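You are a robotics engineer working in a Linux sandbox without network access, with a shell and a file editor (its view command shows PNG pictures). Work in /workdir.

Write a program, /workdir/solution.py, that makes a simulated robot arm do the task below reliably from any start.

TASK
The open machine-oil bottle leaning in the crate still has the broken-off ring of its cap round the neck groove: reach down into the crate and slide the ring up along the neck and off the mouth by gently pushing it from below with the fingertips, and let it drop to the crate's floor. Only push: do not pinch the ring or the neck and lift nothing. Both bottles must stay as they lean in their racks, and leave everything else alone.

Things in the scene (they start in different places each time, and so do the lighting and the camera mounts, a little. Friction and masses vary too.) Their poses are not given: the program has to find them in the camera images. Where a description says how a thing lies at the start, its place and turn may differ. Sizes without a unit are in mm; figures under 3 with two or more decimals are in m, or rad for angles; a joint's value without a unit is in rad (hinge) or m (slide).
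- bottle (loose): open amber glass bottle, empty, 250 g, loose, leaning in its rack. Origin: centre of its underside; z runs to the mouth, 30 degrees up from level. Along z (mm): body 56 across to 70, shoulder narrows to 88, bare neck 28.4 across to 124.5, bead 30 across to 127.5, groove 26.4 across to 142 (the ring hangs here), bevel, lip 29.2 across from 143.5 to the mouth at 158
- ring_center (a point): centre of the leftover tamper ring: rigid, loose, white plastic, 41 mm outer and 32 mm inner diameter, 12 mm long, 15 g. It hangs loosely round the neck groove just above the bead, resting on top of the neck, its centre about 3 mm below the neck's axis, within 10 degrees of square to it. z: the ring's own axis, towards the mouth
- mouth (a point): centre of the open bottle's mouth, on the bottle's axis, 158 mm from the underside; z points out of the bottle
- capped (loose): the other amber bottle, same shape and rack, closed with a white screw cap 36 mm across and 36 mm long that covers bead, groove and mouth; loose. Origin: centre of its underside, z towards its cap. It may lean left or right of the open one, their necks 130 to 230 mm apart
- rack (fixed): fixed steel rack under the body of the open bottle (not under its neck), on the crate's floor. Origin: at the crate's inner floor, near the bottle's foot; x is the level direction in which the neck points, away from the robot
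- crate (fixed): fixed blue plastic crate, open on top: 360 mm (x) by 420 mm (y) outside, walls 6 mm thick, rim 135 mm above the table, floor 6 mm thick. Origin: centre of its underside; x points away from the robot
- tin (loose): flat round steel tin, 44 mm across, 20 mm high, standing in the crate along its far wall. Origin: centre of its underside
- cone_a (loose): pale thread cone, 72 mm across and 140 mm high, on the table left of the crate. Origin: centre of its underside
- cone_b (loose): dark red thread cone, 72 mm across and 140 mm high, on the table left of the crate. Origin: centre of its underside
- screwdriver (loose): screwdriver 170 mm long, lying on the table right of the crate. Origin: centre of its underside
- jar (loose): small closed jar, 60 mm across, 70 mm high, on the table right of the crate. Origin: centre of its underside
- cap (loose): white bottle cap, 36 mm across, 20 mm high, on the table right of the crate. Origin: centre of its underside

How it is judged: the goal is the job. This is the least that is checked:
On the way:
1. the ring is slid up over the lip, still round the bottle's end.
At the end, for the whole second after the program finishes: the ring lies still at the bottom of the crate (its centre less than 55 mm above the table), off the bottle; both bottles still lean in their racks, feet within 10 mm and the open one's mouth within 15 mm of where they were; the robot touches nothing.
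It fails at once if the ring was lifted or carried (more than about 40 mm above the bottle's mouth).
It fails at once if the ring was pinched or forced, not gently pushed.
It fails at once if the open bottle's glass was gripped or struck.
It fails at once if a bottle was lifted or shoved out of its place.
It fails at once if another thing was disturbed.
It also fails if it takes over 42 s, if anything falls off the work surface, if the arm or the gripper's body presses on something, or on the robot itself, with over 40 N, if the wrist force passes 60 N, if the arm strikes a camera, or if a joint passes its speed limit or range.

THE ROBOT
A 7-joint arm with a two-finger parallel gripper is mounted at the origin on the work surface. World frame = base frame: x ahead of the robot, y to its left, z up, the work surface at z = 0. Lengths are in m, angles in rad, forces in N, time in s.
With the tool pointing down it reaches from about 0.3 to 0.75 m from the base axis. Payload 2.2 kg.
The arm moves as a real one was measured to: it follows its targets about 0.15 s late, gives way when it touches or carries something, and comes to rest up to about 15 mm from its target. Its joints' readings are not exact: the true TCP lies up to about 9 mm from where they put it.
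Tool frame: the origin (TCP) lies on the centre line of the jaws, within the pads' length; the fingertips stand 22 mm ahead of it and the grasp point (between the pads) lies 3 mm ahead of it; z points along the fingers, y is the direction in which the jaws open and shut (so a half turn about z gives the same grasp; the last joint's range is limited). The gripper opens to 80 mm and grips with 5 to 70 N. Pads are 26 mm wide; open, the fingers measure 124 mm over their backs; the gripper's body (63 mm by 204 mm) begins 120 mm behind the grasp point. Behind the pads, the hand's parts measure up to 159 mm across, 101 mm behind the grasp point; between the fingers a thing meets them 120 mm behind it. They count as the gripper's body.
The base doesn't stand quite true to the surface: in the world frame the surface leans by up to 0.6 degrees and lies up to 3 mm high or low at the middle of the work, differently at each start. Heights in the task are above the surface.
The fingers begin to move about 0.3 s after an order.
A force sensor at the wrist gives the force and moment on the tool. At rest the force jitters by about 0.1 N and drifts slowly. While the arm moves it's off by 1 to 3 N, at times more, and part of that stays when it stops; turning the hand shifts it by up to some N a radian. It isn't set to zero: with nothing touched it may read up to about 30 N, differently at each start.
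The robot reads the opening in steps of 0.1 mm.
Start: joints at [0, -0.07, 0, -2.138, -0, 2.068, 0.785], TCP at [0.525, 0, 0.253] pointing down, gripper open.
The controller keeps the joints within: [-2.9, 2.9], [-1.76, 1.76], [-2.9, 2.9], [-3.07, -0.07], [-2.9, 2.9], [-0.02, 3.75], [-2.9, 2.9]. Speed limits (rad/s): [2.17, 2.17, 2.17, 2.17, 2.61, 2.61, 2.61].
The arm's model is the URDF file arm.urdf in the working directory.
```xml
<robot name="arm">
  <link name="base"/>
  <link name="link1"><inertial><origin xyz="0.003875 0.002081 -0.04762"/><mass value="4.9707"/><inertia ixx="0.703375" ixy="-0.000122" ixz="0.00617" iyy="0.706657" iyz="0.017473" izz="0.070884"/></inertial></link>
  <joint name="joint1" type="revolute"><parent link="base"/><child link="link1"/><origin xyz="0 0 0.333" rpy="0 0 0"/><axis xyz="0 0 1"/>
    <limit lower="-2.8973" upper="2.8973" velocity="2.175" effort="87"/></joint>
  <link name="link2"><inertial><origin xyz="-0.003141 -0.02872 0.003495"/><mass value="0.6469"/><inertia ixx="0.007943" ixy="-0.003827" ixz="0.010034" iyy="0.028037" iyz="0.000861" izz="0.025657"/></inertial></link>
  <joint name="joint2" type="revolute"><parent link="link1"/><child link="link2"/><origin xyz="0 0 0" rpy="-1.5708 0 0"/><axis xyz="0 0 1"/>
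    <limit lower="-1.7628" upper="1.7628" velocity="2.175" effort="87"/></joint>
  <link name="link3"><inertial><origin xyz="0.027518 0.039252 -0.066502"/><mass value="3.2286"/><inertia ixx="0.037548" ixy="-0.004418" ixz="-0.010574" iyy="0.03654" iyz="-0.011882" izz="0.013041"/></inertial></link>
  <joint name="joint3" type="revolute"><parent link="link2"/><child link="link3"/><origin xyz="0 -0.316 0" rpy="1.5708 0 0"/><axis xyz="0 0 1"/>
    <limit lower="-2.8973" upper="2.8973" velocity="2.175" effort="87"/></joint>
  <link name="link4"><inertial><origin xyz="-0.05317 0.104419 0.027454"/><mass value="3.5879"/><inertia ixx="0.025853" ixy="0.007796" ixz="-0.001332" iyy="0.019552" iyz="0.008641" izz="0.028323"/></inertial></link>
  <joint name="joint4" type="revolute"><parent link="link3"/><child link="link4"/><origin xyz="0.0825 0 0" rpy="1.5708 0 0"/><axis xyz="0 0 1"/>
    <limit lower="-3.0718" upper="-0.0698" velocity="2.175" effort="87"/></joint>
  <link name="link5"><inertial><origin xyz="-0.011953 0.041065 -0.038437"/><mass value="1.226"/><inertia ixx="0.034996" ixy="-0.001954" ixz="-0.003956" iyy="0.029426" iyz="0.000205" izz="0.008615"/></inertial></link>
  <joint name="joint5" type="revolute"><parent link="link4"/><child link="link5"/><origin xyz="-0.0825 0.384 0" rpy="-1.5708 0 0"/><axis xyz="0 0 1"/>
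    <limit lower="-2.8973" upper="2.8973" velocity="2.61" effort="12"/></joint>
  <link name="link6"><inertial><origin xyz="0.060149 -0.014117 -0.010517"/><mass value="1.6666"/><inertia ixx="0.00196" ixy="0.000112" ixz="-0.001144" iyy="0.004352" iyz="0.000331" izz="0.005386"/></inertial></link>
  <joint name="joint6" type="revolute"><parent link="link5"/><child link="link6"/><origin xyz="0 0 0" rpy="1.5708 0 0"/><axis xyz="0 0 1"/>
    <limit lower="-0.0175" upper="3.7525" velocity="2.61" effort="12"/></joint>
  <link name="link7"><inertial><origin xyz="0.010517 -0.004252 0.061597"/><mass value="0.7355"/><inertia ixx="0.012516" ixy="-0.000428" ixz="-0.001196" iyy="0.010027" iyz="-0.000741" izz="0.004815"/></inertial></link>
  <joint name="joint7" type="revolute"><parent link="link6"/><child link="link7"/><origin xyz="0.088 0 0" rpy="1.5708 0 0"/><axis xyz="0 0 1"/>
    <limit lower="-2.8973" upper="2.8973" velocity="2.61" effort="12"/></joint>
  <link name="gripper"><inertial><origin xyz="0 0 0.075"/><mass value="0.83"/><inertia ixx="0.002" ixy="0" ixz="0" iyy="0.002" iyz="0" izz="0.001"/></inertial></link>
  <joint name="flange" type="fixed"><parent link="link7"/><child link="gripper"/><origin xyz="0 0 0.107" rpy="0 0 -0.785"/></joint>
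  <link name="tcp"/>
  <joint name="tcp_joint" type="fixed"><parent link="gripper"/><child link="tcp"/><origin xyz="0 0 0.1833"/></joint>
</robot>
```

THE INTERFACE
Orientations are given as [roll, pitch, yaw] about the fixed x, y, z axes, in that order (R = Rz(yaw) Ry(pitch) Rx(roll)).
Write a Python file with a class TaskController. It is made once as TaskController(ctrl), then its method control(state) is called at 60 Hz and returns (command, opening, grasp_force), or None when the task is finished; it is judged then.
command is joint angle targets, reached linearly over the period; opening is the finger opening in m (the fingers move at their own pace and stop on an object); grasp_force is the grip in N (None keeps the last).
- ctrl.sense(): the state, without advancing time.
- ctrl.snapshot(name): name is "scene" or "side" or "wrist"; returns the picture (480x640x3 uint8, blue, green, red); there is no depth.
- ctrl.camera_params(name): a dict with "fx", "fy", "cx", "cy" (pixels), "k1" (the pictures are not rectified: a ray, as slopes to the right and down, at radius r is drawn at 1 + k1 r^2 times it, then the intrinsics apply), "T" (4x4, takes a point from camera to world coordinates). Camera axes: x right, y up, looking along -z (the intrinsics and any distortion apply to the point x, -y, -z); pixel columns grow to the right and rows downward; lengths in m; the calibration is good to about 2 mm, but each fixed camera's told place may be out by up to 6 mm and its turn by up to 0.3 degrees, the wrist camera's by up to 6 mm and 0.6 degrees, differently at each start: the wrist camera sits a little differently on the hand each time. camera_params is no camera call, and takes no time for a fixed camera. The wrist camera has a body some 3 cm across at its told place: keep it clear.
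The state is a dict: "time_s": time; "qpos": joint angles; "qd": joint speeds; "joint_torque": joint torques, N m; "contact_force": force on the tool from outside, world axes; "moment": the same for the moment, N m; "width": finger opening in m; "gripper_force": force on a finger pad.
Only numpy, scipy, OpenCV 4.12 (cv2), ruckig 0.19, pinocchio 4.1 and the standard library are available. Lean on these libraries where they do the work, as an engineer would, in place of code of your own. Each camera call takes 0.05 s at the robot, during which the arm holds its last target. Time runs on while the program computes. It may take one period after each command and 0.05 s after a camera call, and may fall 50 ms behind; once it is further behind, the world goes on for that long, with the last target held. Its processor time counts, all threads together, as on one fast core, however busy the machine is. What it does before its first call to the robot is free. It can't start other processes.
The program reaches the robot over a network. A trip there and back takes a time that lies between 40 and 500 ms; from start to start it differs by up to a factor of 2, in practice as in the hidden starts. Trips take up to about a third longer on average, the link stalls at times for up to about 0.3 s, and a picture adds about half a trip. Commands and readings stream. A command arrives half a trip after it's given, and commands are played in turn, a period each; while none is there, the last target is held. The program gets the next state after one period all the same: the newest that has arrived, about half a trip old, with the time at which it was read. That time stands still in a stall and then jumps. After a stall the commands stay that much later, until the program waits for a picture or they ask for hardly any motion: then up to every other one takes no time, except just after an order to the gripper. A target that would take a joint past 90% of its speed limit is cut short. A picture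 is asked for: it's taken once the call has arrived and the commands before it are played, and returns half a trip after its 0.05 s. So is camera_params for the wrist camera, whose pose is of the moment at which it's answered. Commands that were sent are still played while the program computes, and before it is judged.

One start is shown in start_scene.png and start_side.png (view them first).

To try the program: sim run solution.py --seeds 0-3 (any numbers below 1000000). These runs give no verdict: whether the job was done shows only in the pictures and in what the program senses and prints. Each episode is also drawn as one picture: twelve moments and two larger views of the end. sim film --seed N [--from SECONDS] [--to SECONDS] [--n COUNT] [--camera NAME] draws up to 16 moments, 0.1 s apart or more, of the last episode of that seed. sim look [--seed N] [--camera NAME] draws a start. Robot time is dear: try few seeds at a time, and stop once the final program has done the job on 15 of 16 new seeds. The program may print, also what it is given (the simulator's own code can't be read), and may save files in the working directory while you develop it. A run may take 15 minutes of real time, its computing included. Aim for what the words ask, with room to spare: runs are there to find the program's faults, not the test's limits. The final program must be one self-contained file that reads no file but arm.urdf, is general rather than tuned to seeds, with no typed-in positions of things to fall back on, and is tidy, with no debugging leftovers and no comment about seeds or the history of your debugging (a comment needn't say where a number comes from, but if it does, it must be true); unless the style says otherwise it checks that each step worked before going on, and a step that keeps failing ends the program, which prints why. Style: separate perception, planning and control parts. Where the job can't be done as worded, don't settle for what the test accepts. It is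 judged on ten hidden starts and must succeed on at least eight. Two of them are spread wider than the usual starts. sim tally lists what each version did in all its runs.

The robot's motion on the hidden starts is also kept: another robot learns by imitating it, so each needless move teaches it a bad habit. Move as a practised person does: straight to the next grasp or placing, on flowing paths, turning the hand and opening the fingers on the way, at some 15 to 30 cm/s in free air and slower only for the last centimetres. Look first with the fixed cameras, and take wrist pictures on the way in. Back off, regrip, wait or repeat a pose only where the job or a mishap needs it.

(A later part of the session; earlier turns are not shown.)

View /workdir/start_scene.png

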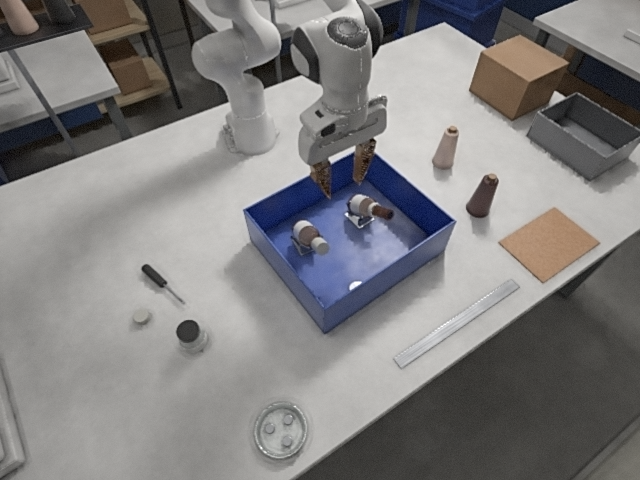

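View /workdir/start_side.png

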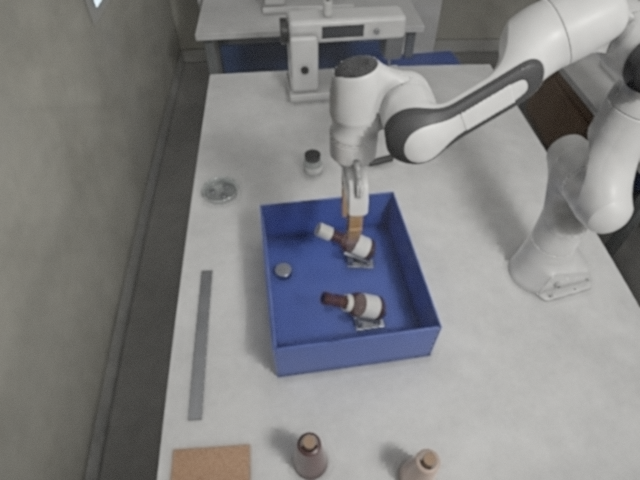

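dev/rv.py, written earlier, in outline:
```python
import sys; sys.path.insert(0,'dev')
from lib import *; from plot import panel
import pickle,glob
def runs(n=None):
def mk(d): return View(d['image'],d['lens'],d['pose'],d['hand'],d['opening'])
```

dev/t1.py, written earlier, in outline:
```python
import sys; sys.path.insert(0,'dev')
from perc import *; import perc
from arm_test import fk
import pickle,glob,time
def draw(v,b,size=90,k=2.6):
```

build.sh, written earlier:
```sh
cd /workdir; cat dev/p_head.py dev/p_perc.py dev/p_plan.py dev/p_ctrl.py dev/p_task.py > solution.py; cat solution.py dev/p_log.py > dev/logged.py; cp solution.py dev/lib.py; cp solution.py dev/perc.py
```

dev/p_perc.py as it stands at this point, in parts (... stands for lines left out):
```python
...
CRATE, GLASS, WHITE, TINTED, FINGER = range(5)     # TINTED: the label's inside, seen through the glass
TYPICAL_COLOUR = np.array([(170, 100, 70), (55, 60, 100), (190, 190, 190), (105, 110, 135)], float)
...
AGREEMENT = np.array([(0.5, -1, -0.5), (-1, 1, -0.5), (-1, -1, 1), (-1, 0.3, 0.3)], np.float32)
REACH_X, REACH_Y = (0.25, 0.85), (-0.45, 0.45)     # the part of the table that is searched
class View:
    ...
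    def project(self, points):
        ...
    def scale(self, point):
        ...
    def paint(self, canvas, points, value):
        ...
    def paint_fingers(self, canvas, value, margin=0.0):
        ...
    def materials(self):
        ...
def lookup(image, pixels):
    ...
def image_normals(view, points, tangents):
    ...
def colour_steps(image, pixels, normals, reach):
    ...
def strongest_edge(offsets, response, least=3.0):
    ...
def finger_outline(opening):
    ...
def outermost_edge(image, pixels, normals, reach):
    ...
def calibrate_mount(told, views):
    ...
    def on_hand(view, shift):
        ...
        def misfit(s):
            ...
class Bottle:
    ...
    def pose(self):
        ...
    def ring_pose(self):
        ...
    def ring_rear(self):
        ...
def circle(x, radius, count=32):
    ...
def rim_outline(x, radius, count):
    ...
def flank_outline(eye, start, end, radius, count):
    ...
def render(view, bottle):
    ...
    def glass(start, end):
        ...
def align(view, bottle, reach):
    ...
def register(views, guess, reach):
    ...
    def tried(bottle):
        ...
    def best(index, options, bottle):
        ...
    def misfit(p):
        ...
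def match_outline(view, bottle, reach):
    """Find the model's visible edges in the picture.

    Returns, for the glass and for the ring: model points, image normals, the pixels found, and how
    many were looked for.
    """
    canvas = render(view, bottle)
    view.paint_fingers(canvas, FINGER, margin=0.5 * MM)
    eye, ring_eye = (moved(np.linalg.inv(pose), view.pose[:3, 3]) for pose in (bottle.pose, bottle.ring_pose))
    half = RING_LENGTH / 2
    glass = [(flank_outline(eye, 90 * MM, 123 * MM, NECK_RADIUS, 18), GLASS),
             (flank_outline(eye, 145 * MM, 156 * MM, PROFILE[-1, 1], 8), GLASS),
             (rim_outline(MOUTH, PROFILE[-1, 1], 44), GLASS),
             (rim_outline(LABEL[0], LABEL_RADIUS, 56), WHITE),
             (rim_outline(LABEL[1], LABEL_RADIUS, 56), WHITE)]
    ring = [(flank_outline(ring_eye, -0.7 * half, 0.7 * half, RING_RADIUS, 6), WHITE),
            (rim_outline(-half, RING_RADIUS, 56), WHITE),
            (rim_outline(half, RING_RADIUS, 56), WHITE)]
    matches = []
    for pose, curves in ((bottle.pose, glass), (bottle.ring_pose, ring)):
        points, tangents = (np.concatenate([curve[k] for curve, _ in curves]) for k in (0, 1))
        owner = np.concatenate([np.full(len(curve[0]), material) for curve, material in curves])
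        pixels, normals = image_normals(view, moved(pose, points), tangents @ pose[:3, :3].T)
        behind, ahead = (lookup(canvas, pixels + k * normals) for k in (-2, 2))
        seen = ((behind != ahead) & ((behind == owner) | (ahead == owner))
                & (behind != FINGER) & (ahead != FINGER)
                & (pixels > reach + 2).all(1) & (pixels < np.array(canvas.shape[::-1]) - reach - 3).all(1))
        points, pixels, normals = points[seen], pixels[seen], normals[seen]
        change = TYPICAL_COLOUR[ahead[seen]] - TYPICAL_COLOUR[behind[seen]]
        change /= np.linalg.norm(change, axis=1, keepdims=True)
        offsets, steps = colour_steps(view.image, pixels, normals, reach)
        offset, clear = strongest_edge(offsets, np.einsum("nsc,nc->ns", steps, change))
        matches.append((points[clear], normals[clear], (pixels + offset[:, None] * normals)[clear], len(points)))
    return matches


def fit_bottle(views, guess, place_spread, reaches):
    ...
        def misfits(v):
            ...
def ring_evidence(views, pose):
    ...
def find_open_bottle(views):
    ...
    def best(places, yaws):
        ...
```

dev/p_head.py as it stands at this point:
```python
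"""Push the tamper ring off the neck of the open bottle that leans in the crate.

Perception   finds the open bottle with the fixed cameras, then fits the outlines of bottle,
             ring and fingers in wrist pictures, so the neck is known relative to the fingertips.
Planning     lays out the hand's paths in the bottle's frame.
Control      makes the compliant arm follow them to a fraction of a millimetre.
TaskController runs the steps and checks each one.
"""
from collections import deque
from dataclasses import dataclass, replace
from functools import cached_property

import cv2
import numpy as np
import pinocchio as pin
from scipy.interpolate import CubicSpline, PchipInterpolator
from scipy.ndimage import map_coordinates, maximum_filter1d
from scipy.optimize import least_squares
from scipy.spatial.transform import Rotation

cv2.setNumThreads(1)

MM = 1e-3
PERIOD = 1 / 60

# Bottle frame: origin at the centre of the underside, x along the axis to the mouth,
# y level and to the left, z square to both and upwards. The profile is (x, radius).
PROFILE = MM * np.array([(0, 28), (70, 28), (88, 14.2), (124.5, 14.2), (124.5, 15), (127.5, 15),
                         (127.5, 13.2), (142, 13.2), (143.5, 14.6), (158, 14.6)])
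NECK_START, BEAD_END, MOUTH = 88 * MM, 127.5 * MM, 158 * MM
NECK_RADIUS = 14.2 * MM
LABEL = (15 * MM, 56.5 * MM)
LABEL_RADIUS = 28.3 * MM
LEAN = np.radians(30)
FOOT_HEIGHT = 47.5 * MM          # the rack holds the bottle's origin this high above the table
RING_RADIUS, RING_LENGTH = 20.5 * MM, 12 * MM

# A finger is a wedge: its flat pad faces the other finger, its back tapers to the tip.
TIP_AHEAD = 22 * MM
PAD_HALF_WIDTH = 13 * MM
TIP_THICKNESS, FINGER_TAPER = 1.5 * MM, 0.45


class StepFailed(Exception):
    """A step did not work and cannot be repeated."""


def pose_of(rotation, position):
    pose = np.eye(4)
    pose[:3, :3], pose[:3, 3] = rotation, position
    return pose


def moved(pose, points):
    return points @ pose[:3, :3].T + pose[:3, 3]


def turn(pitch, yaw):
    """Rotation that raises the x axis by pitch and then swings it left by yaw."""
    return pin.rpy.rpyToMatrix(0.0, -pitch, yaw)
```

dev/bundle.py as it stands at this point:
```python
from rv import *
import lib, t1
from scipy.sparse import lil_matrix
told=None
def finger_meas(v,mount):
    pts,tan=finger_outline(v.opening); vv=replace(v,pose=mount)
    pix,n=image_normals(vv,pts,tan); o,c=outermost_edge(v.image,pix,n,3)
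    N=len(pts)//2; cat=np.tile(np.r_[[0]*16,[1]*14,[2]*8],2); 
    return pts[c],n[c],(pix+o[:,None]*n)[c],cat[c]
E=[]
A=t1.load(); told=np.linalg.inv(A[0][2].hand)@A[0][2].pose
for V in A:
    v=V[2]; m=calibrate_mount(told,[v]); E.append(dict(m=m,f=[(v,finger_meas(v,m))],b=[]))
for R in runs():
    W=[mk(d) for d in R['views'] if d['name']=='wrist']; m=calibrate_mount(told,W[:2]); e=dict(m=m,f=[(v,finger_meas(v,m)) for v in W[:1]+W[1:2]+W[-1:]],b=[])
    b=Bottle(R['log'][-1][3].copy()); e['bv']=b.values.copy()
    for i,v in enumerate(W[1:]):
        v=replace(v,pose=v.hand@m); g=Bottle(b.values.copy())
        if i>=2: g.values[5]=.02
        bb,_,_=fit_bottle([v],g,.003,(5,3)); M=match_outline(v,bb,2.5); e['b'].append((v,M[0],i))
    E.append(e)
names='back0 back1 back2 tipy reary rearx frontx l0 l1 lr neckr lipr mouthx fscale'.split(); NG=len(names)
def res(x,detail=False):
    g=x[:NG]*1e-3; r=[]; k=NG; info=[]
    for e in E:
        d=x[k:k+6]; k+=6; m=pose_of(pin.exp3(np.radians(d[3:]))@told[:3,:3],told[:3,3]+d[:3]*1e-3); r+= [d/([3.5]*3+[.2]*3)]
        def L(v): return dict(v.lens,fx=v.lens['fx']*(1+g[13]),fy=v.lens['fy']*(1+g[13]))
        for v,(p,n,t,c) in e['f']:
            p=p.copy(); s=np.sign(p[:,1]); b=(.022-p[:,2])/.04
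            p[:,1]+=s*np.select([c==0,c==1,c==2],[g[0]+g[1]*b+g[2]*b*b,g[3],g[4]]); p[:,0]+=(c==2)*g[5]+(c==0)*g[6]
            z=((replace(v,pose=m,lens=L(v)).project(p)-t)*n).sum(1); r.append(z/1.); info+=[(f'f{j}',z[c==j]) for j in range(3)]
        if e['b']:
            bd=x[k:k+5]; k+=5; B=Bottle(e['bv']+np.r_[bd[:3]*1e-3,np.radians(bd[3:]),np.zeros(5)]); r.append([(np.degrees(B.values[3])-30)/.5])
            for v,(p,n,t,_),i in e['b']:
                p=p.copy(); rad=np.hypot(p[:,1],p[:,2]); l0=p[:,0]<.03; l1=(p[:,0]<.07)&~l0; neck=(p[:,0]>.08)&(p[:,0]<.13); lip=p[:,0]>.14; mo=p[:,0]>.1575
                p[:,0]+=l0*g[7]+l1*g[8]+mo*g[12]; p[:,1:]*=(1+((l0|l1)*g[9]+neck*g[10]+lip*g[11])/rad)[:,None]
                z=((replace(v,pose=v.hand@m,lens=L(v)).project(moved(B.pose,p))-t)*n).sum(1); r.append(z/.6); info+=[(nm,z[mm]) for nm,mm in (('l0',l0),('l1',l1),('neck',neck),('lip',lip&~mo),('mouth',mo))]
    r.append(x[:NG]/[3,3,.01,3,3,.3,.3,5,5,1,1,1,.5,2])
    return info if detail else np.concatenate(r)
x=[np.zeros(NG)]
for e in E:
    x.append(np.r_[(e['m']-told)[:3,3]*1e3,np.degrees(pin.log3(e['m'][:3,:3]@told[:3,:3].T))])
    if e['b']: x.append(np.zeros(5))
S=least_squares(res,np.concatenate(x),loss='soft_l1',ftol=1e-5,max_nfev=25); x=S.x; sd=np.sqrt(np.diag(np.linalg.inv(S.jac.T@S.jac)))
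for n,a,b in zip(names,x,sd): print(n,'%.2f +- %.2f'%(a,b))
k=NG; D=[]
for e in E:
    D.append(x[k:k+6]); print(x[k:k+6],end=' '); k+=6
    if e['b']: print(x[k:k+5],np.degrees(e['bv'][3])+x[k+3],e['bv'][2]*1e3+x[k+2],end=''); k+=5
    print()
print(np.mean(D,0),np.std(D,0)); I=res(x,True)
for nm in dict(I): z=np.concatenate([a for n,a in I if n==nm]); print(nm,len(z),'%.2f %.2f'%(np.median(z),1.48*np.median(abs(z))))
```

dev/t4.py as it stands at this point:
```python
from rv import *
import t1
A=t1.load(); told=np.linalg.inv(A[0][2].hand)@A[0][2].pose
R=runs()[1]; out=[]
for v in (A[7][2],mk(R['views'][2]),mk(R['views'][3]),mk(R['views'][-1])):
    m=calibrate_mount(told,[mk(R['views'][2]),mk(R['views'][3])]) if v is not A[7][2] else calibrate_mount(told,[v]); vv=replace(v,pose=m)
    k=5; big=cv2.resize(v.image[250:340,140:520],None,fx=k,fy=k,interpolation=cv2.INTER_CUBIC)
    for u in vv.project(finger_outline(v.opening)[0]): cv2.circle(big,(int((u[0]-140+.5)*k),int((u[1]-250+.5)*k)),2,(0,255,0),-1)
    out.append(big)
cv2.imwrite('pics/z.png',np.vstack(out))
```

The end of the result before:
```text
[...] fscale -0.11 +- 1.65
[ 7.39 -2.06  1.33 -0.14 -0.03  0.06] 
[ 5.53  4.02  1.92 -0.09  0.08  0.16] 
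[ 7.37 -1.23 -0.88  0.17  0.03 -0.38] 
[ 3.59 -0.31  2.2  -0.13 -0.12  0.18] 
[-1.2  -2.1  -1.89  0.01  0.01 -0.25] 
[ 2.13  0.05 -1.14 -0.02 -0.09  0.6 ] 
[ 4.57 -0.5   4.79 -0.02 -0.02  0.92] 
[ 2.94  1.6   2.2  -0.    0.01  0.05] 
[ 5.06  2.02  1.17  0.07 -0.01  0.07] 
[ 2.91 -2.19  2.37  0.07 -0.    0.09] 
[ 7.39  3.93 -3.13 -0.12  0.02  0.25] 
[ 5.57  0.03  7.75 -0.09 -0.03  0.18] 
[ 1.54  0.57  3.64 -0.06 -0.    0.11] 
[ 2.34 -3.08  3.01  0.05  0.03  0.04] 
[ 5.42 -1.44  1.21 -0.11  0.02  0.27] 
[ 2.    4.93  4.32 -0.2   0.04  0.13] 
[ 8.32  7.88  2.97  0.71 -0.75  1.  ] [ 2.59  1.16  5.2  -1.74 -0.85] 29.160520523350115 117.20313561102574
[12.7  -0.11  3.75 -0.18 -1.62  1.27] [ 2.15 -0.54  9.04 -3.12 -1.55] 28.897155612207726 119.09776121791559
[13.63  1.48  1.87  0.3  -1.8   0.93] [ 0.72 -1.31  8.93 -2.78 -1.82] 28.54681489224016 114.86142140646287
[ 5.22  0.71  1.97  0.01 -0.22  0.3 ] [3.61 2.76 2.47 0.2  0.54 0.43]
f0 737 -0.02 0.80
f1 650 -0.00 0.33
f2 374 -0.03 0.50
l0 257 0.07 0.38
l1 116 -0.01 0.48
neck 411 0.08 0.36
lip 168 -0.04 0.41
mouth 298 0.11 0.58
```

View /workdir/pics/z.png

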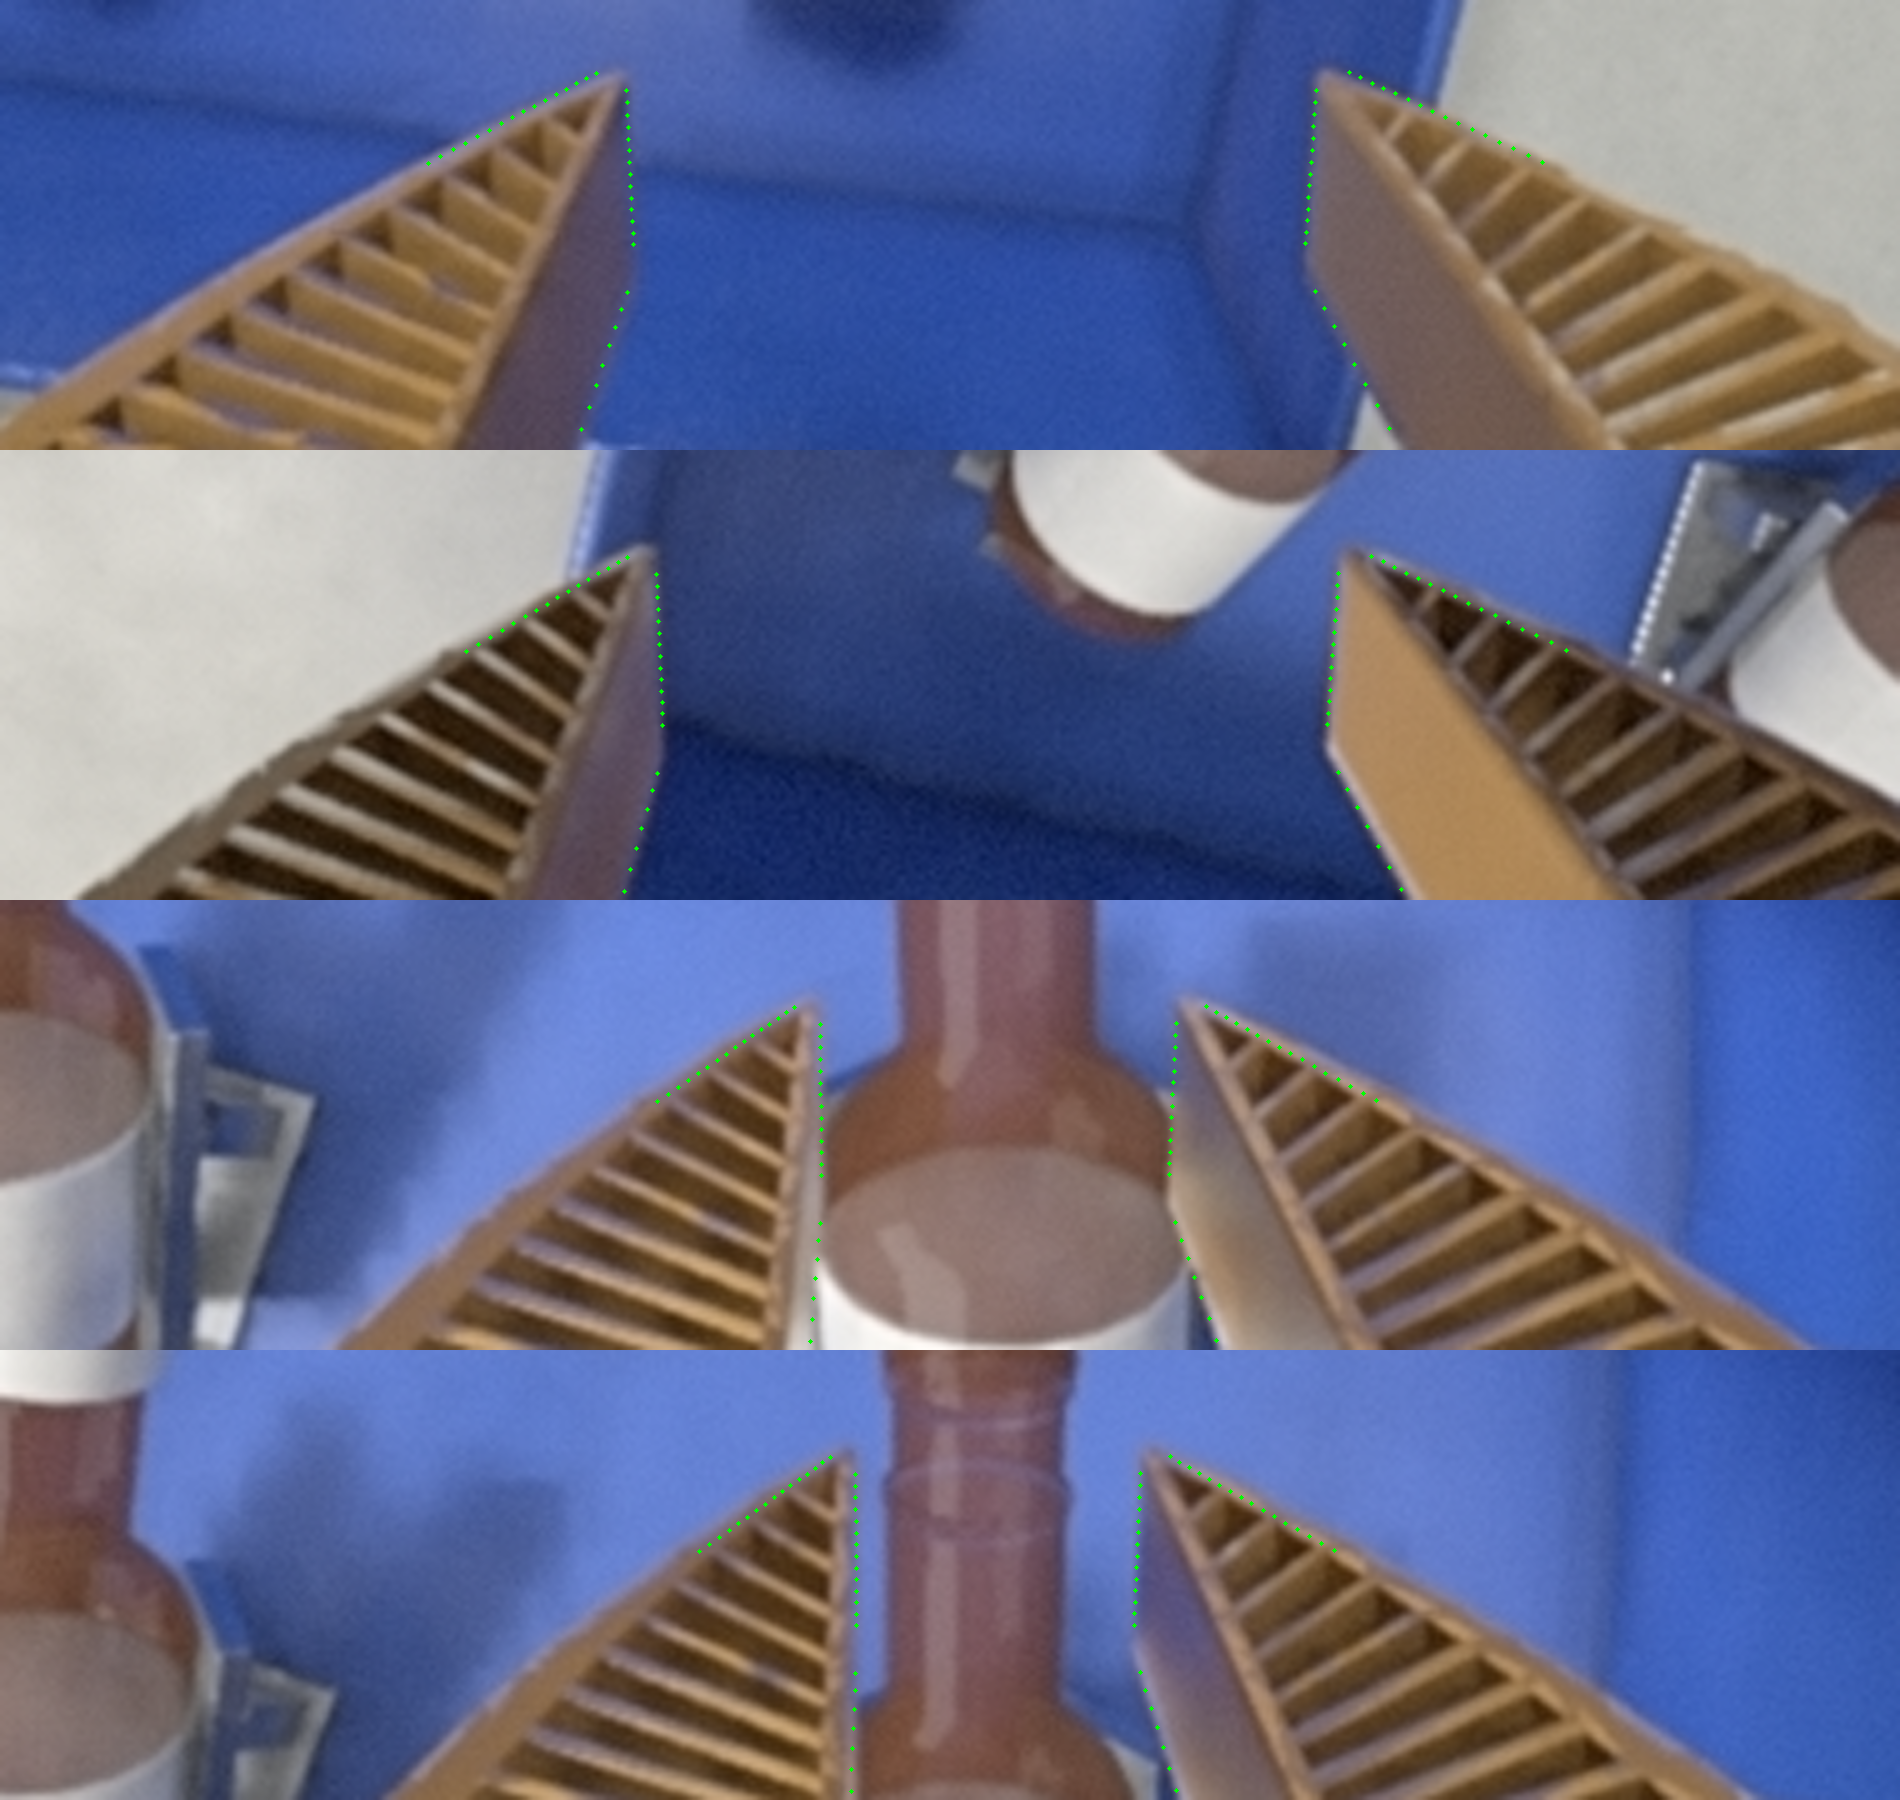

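```bash
cd /workdir; python3 - <<'E'
s=open('dev/p_perc.py').read()
s=s.replace('''(rim_outline(LABEL[1], LABEL_RADIUS, 56), WHITE)]''','''(rim_outline(LABEL[1], LABEL_RADIUS, 56), TINTED)]''')
a=s.index("        behind, ahead = (lookup"); b=s.index("        change /= ")
s=s[:a]+'''        outward = view.project(moved(pose, points * (1, 1.01, 1.01))) - pixels
        normals *= np.sign((normals * outward).sum(1, keepdims=True))
        inner, outer = (lookup(canvas, pixels + k * normals) for k in (-2, 2))
        seen = ((inner == owner) & (outer != owner) & (outer != FINGER)
                & (pixels > reach + 2).all(1) & (pixels < np.array(canvas.shape[::-1]) - reach - 3).all(1))
        points, pixels, normals = points[seen], pixels[seen], normals[seen]
        change = TYPICAL_COLOUR[outer[seen]] - TYPICAL_COLOUR[inner[seen]]
'''+s[b:]
open('dev/p_perc.py','w').write(s)
s=open('dev/p_head.py').read()
s=s.replace('(15 * MM, 56.5 * MM)','(17.5 * MM, 58 * MM)').replace('28.3 * MM','28.1 * MM').replace('1.5 * MM, 0.45','1.5 * MM, 0.5')
open('dev/p_head.py','w').write(s)
s=open('dev/bundle.py').read()
s=s.replace("bd=x[k:k+5]; k+=5;","bd=x[k:k+5]; kr=x[k+5:k+8]; k+=8; r.append(kr/1.5); m=pose_of(pin.exp3(np.radians(kr)),(0,0,0))@m;").replace("x.append(np.zeros(5))","x.append(np.zeros(8))").replace("print(x[k:k+5],","print(x[k:k+8],").replace("end=''); k+=5","end=''); k+=8")
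open('dev/bundle.py','w').write(s)
E
sh dev/build.sh; OMP_NUM_THREADS=1 python3 dev/bundle.py
```

```text
back0 0.05 +- 0.70
back1 1.15 +- 0.28
back2 -0.00 +- 0.01
tipy 0.17 +- 0.09
reary -0.33 +- 0.11
rearx 0.65 +- 0.43
frontx -0.12 +- 0.31
l0 0.12 +- 0.60
l1 -0.40 +- 0.55
lr -0.23 +- 0.07
neckr -0.14 +- 0.04
lipr 0.08 +- 0.04
mouthx 0.15 +- 0.53
fscale 3.49 +- 2.44
[ 5.47 -1.96 -0.23 -0.06 -0.01 -0.05] 
[ 3.9   4.    0.59 -0.09  0.05  0.14] 
[ 4.42 -0.05  2.07  0.08  0.06 -0.16] 
[ 1.89 -0.25  0.74 -0.08 -0.12  0.1 ] 
[-2.81 -2.23 -3.38  0.03  0.01 -0.41] 
[ 0.96  0.16 -6.22 -0.11 -0.01  0.59] 
[ 2.1  -1.34  3.02 -0.02  0.08  0.38] 
[ 1.29  1.76  0.81  0.08 -0.01 -0.05] 
[ 3.26  2.07 -0.35  0.13 -0.   -0.04] 
[ 1.32 -2.08  0.7   0.2  -0.01 -0.06] 
[ 5.15  3.83 -4.91 -0.02  0.1  -0.01] 
[ 4.13 -0.25  4.78  0.04 -0.04 -0.02] 
[-0.12  0.61  2.2  -0.    0.01  0.02] 
[ 0.7  -3.03  1.6   0.14 -0.01 -0.11] 
[ 3.69 -1.55 -0.22 -0.07  0.01  0.1 ] 
[ 0.45  5.01  2.75 -0.15  0.01  0.09] 
[ 3.51  4.2  -0.3  -0.03  0.23  0.16] [ 0.39  0.85  3.45 -2.56 -1.19  0.69 -1.03  0.96] 28.346389583941015 115.45132554863638
[ 5.53 -2.18 -0.82 -0.08  0.05 -0.11] [-0.   -0.16  6.38 -2.34 -2.12 -0.35 -0.78  1.84] 29.678591601598548 116.43423052925861
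[ 5.56 -0.57 -1.85  0.32  0.01 -0.45] [-1.6  -0.35  5.93 -3.8  -2.27 -0.27 -1.93  1.87] 27.527648380787763 111.86821581611568
[2.65 0.32 0.05 0.02 0.02 0.01] [2.22 2.42 2.63 0.11 0.07 0.23]
f0 757 -0.04 0.62
f1 640 0.00 0.28
f2 364 -0.04 0.43
l0 241 -0.07 0.33
l1 196 0.08 0.44
neck 404 0.06 0.43
lip 168 0.09 0.41
mouth 309 -0.13 0.70
```

```bash
cd /workdir; sed -i 's/1.5 \* MM, 0.5$/1.5 * MM, 0.53/; s/(17.5 \* MM, 58 \* MM)/(17.5 * MM, 57.7 * MM)/; s/28.1 \* MM/28 * MM/' dev/p_head.py; sh dev/build.sh; cat > dev/t5.py <<'E'
from rv import *
import t1
ims=[]
for R in runs(int(sys.argv[1])):
    W=[mk(d) for d in R['views'] if d['name']=='wrist']; told=np.linalg.inv(W[0].hand)@W[0].lens['T']; m=calibrate_mount(told,W[:2]); print('mount',[(calibrate_mount(told,[w])-told)[:3,3]*1e3 for w in W[:2]],(m-told)[:3,3]*1e3)
    b=Bottle(R['log'][-1][3].copy()); ref=None; row=[]
    for i,v in enumerate(W):
        v=replace(v,pose=v.hand@m); g=Bottle(b.values.copy())
        if i>=3: g.values[5]=.03
        else: g,_=register([v],g,.015)
        bb,a,c=fit_bottle([v],g,.01,(6,4,2.5)); 
        print(i,(bb.values[:3]-b.values[:3])@b.pose[:3,:3]*1e3,np.degrees(bb.values[[3,4,8,9]]),bb.values[5:8]*1e3,np.array([a,c]),'hand',placement_of(v.hand,bb.pose)[1][:3]*1e3)
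        if i<4: row.append(t1.draw(v,bb,120,2))
    ims.append(np.hstack(row))
cv2.imwrite('pics/z.png',np.vstack(ims))
E
python3 dev/t5.py 3
```

View /workdir/pics/z.png

```text
mount [array([3.77, 4.04, 1.68]), array([3.99, 4.17, 0.91])] [3.71 4.1  1.71]
0 [ 3.68 -4.93 -3.9 ] [29.18 14.6  -3.82  1.1 ] [133.17  -0.1   -2.56] [0.82 0.89] hand [199.88 103.71 110.71]
Traceback (most recent call last):
  File "/workdir/dev/t5.py", line 13, in <module>
    if i<4: row.append(t1.draw(v,bb,120,2))
                       ~~~~~~~^^^^^^^^^^^^
  File "/workdir/dev/t1.py", line 8, in draw
    A=np.array([[k,0,k*(size-c[0])],[0,k,k*(size-c[1])]]); im=cv2.warpAffine(v.image,A,(int(2*size*k),)*2,flags=cv2.INTER_CUBIC)
                                                              ~~~~~~~~~~~~~~^^^^^^^^^^^^^^^^^^^^^^^^^^^^^^^^^^^^^^^^^^^^^^^^^^^^
cv2.error: OpenCV(4.12.0) /io/opencv/modules/imgproc/src/imgwarp.cpp:2729: error: (-215:Assertion failed) (M0.type() == CV_32F || M0.type() == CV_64F) && M0.rows == 2 && M0.cols == 3 in function 'warpAffine'
```

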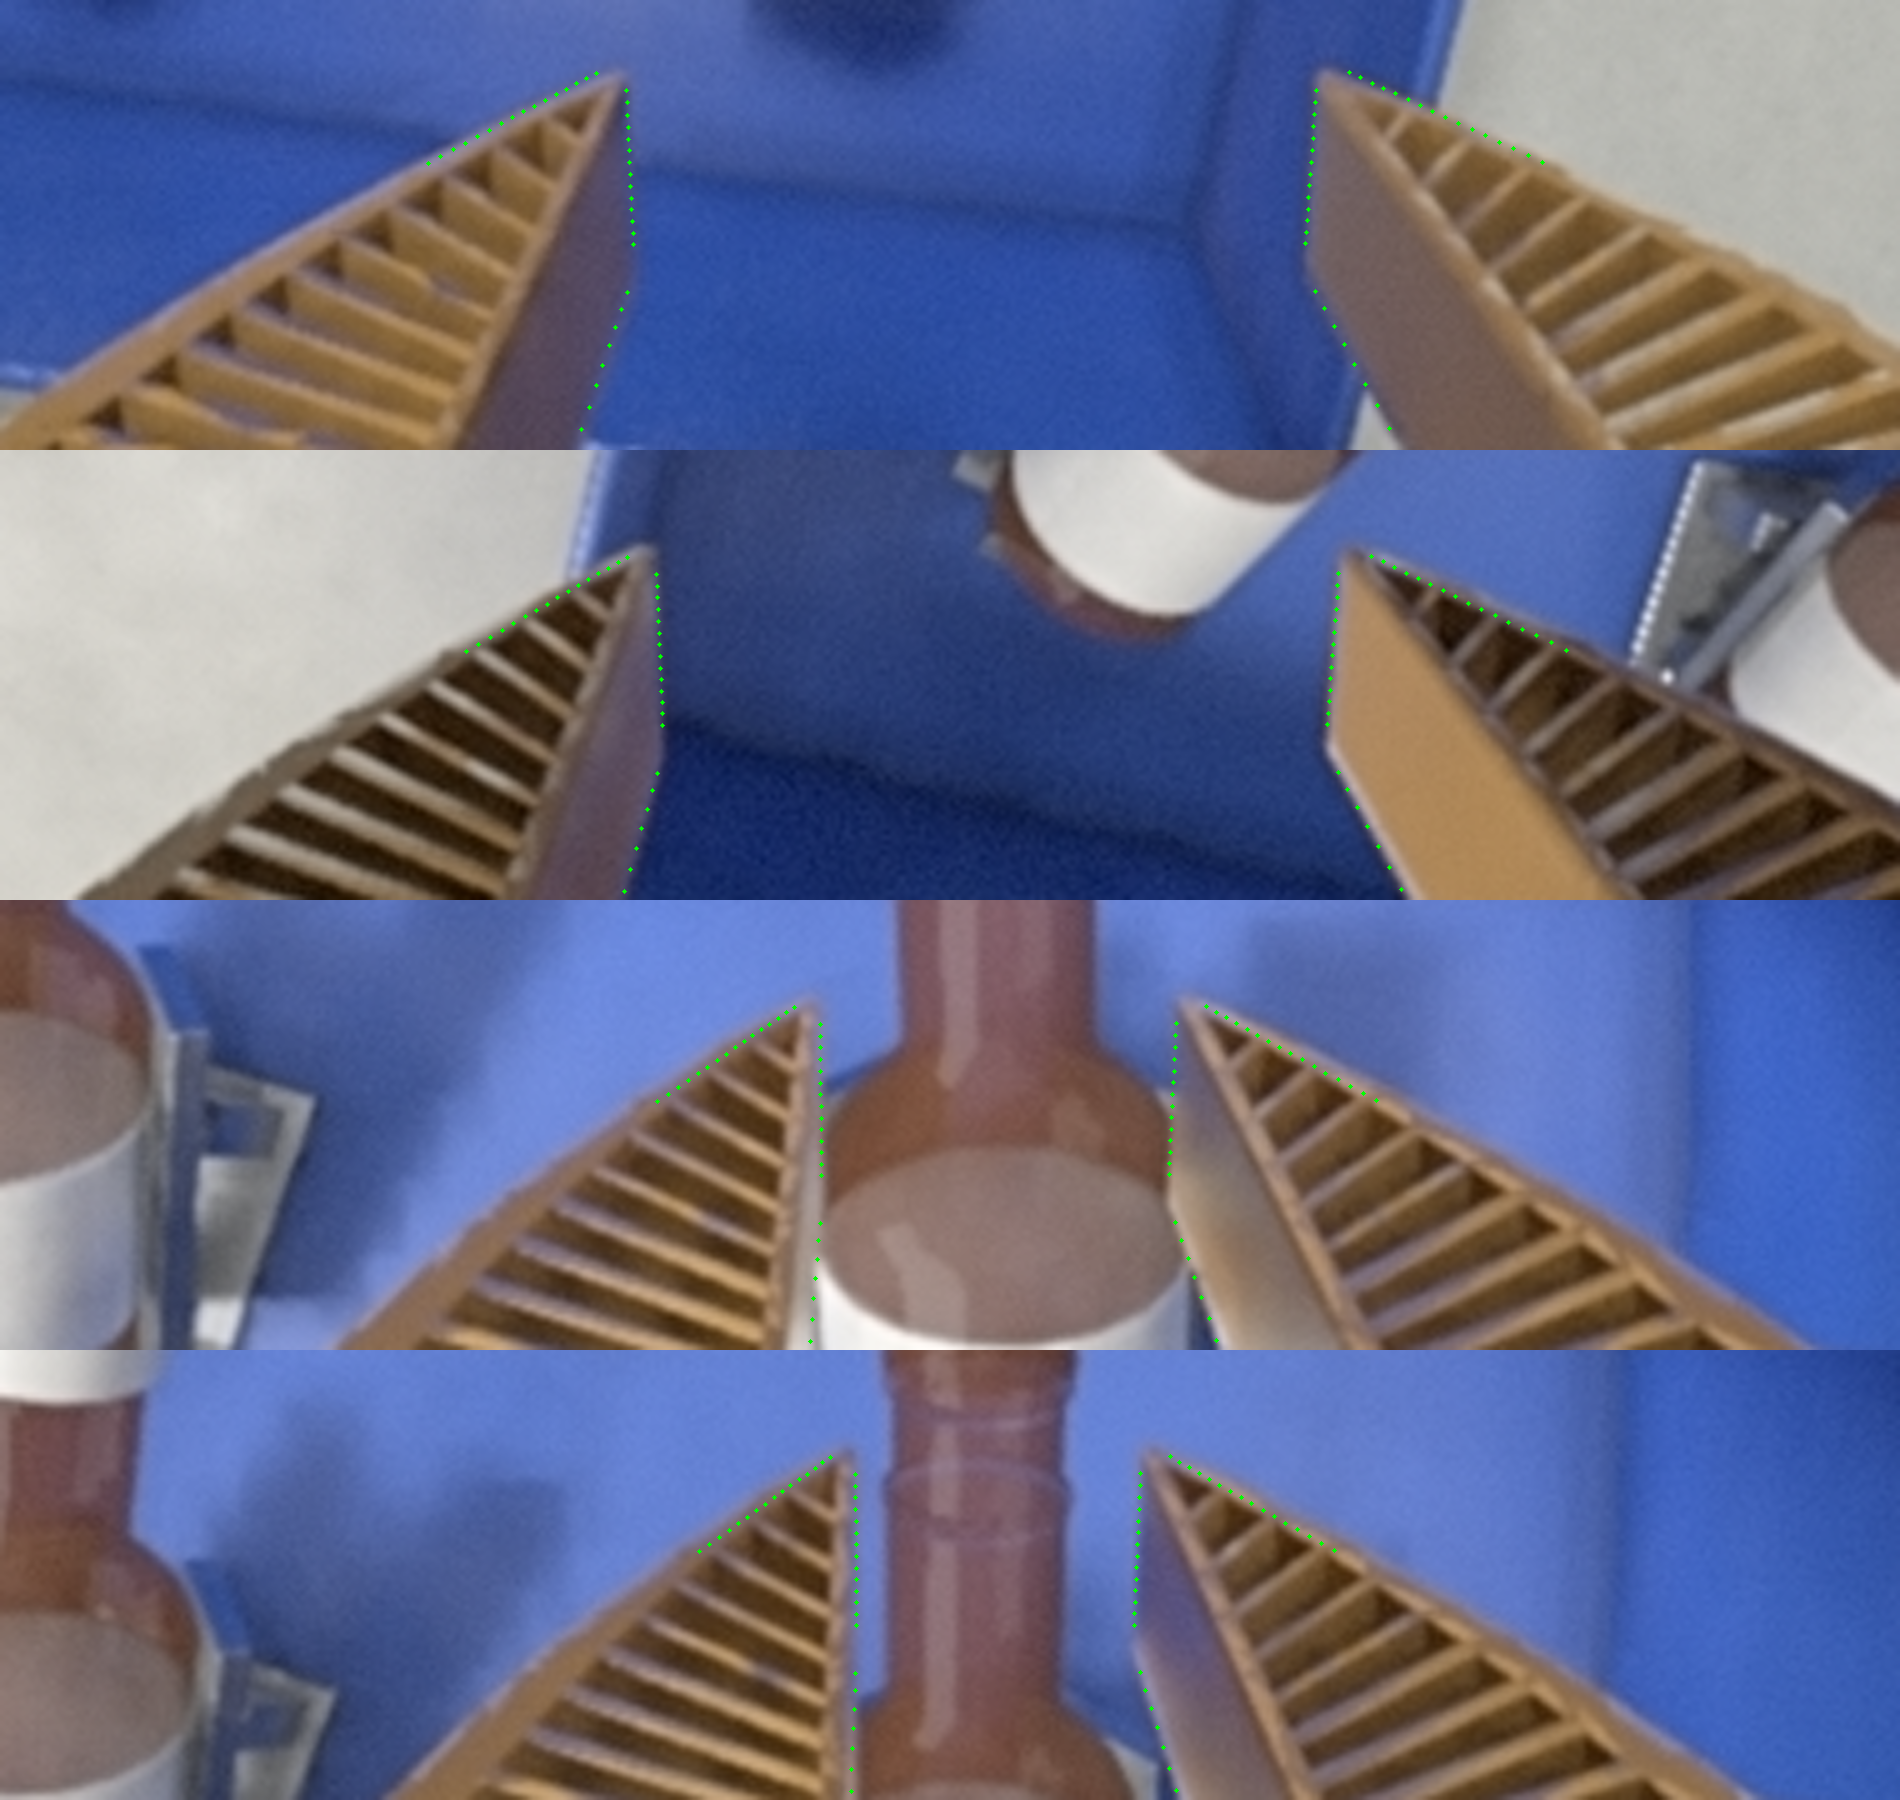

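```bash
cd /workdir; sed -i 's/120,2))/120,2.0))/' dev/t5.py; python3 dev/t5.py 3
```

View /workdir/pics/z.png

```text
mount [array([3.77, 4.04, 1.68]), array([3.99, 4.17, 0.91])] [3.71 4.1  1.71]
0 [ 3.68 -4.93 -3.9 ] [29.18 14.6  -3.82  1.1 ] [133.17  -0.1   -2.56] [0.82 0.89] hand [199.88 103.71 110.71]
1 [3.06 0.28 1.68] [28.51 15.03  2.37 -0.1 ] [132.82  -0.33  -7.6 ] [0.96 0.77] hand [121.28   4.14  40.29]
2 [1.93 0.67 1.5 ] [28.75 15.03 -3.06 -0.63] [132.97  -0.45  -3.67] [0.83 0.82] hand [121.55  -0.33 -14.18]
3 [ 1.74 -0.35  0.32] [29.06 15.13  0.    0.  ] [30.   0.  -2.3] [0.89 0.  ] hand [163.59   0.03  -3.1 ]
4 [ 2.96 -0.95  0.52] [28.5 15.   0.   0. ] [30.   0.  -2.3] [0.97 0.  ] hand [159.37   1.18  61.52]
mount [array([ 5.18, -1.7 ,  1.02]), array([ 5.49, -1.78, -0.09])] [ 5.24 -1.73  0.9 ]
0 [ 9.47 -1.5  -5.2 ] [ 29.78 -11.14  -6.27   0.14] [133.1   -1.17  -2.43] [0.89 0.94] hand [160.66 242.7   95.71]
1 [6.1  1.32 5.74] [29.55 -9.62 -5.11  0.26] [131.87   0.19  -4.76] [0.95 0.87] hand [114.24   1.95  40.7 ]
2 [-0.32  0.08  2.57] [29.28 -9.4  -8.86 -0.65] [134.71   0.11  -0.68] [0.88 0.77] hand [126.02   1.31 -15.62]
3 [ 3.16 -0.38  3.75] [29.92 -9.19  0.    0.  ] [30.   0.  -2.3] [0.84 0.  ] hand [161.99   0.25  -6.56]
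4 [ 5.7  -0.34  4.5 ] [29.52 -9.52  0.    0.  ] [30.   0.  -2.3] [0.94 0.  ] hand [156.65   0.76  57.02]
mount [array([3.95, 0.34, 5.09]), array([ 6.67, -1.07, -1.61])] [ 5.99 -1.16 -0.89]
0 [12.01  1.57  2.19] [ 30.11 -24.66  -2.61   2.19] [133.37  -0.56  -2.67] [0.92 0.93] hand [115.03 227.61  92.92]
1 [ 4.9  -0.18  5.62] [ 29.46 -22.95   1.28   1.09] [133.73   0.05  -3.18] [0.97 0.81] hand [126.29   8.86  39.63]
2 [ 2.46 -0.33  5.66] [ 29.3  -22.93  -1.45   0.19] [132.39   0.22  -4.5 ] [0.87 0.8 ] hand [122.22  -0.51 -18.54]
3 [ 2.32 -0.66  2.96] [ 30.66 -22.4    0.     0.  ] [30.   0.  -2.3] [0.9 0. ] hand [163.19   0.68  -6.52]
4 [ 4.81 -1.23  4.33] [ 29.6  -22.89   0.     0.  ] [30.   0.  -2.3] [0.97 0.  ] hand [158.34   1.74  56.53]
```

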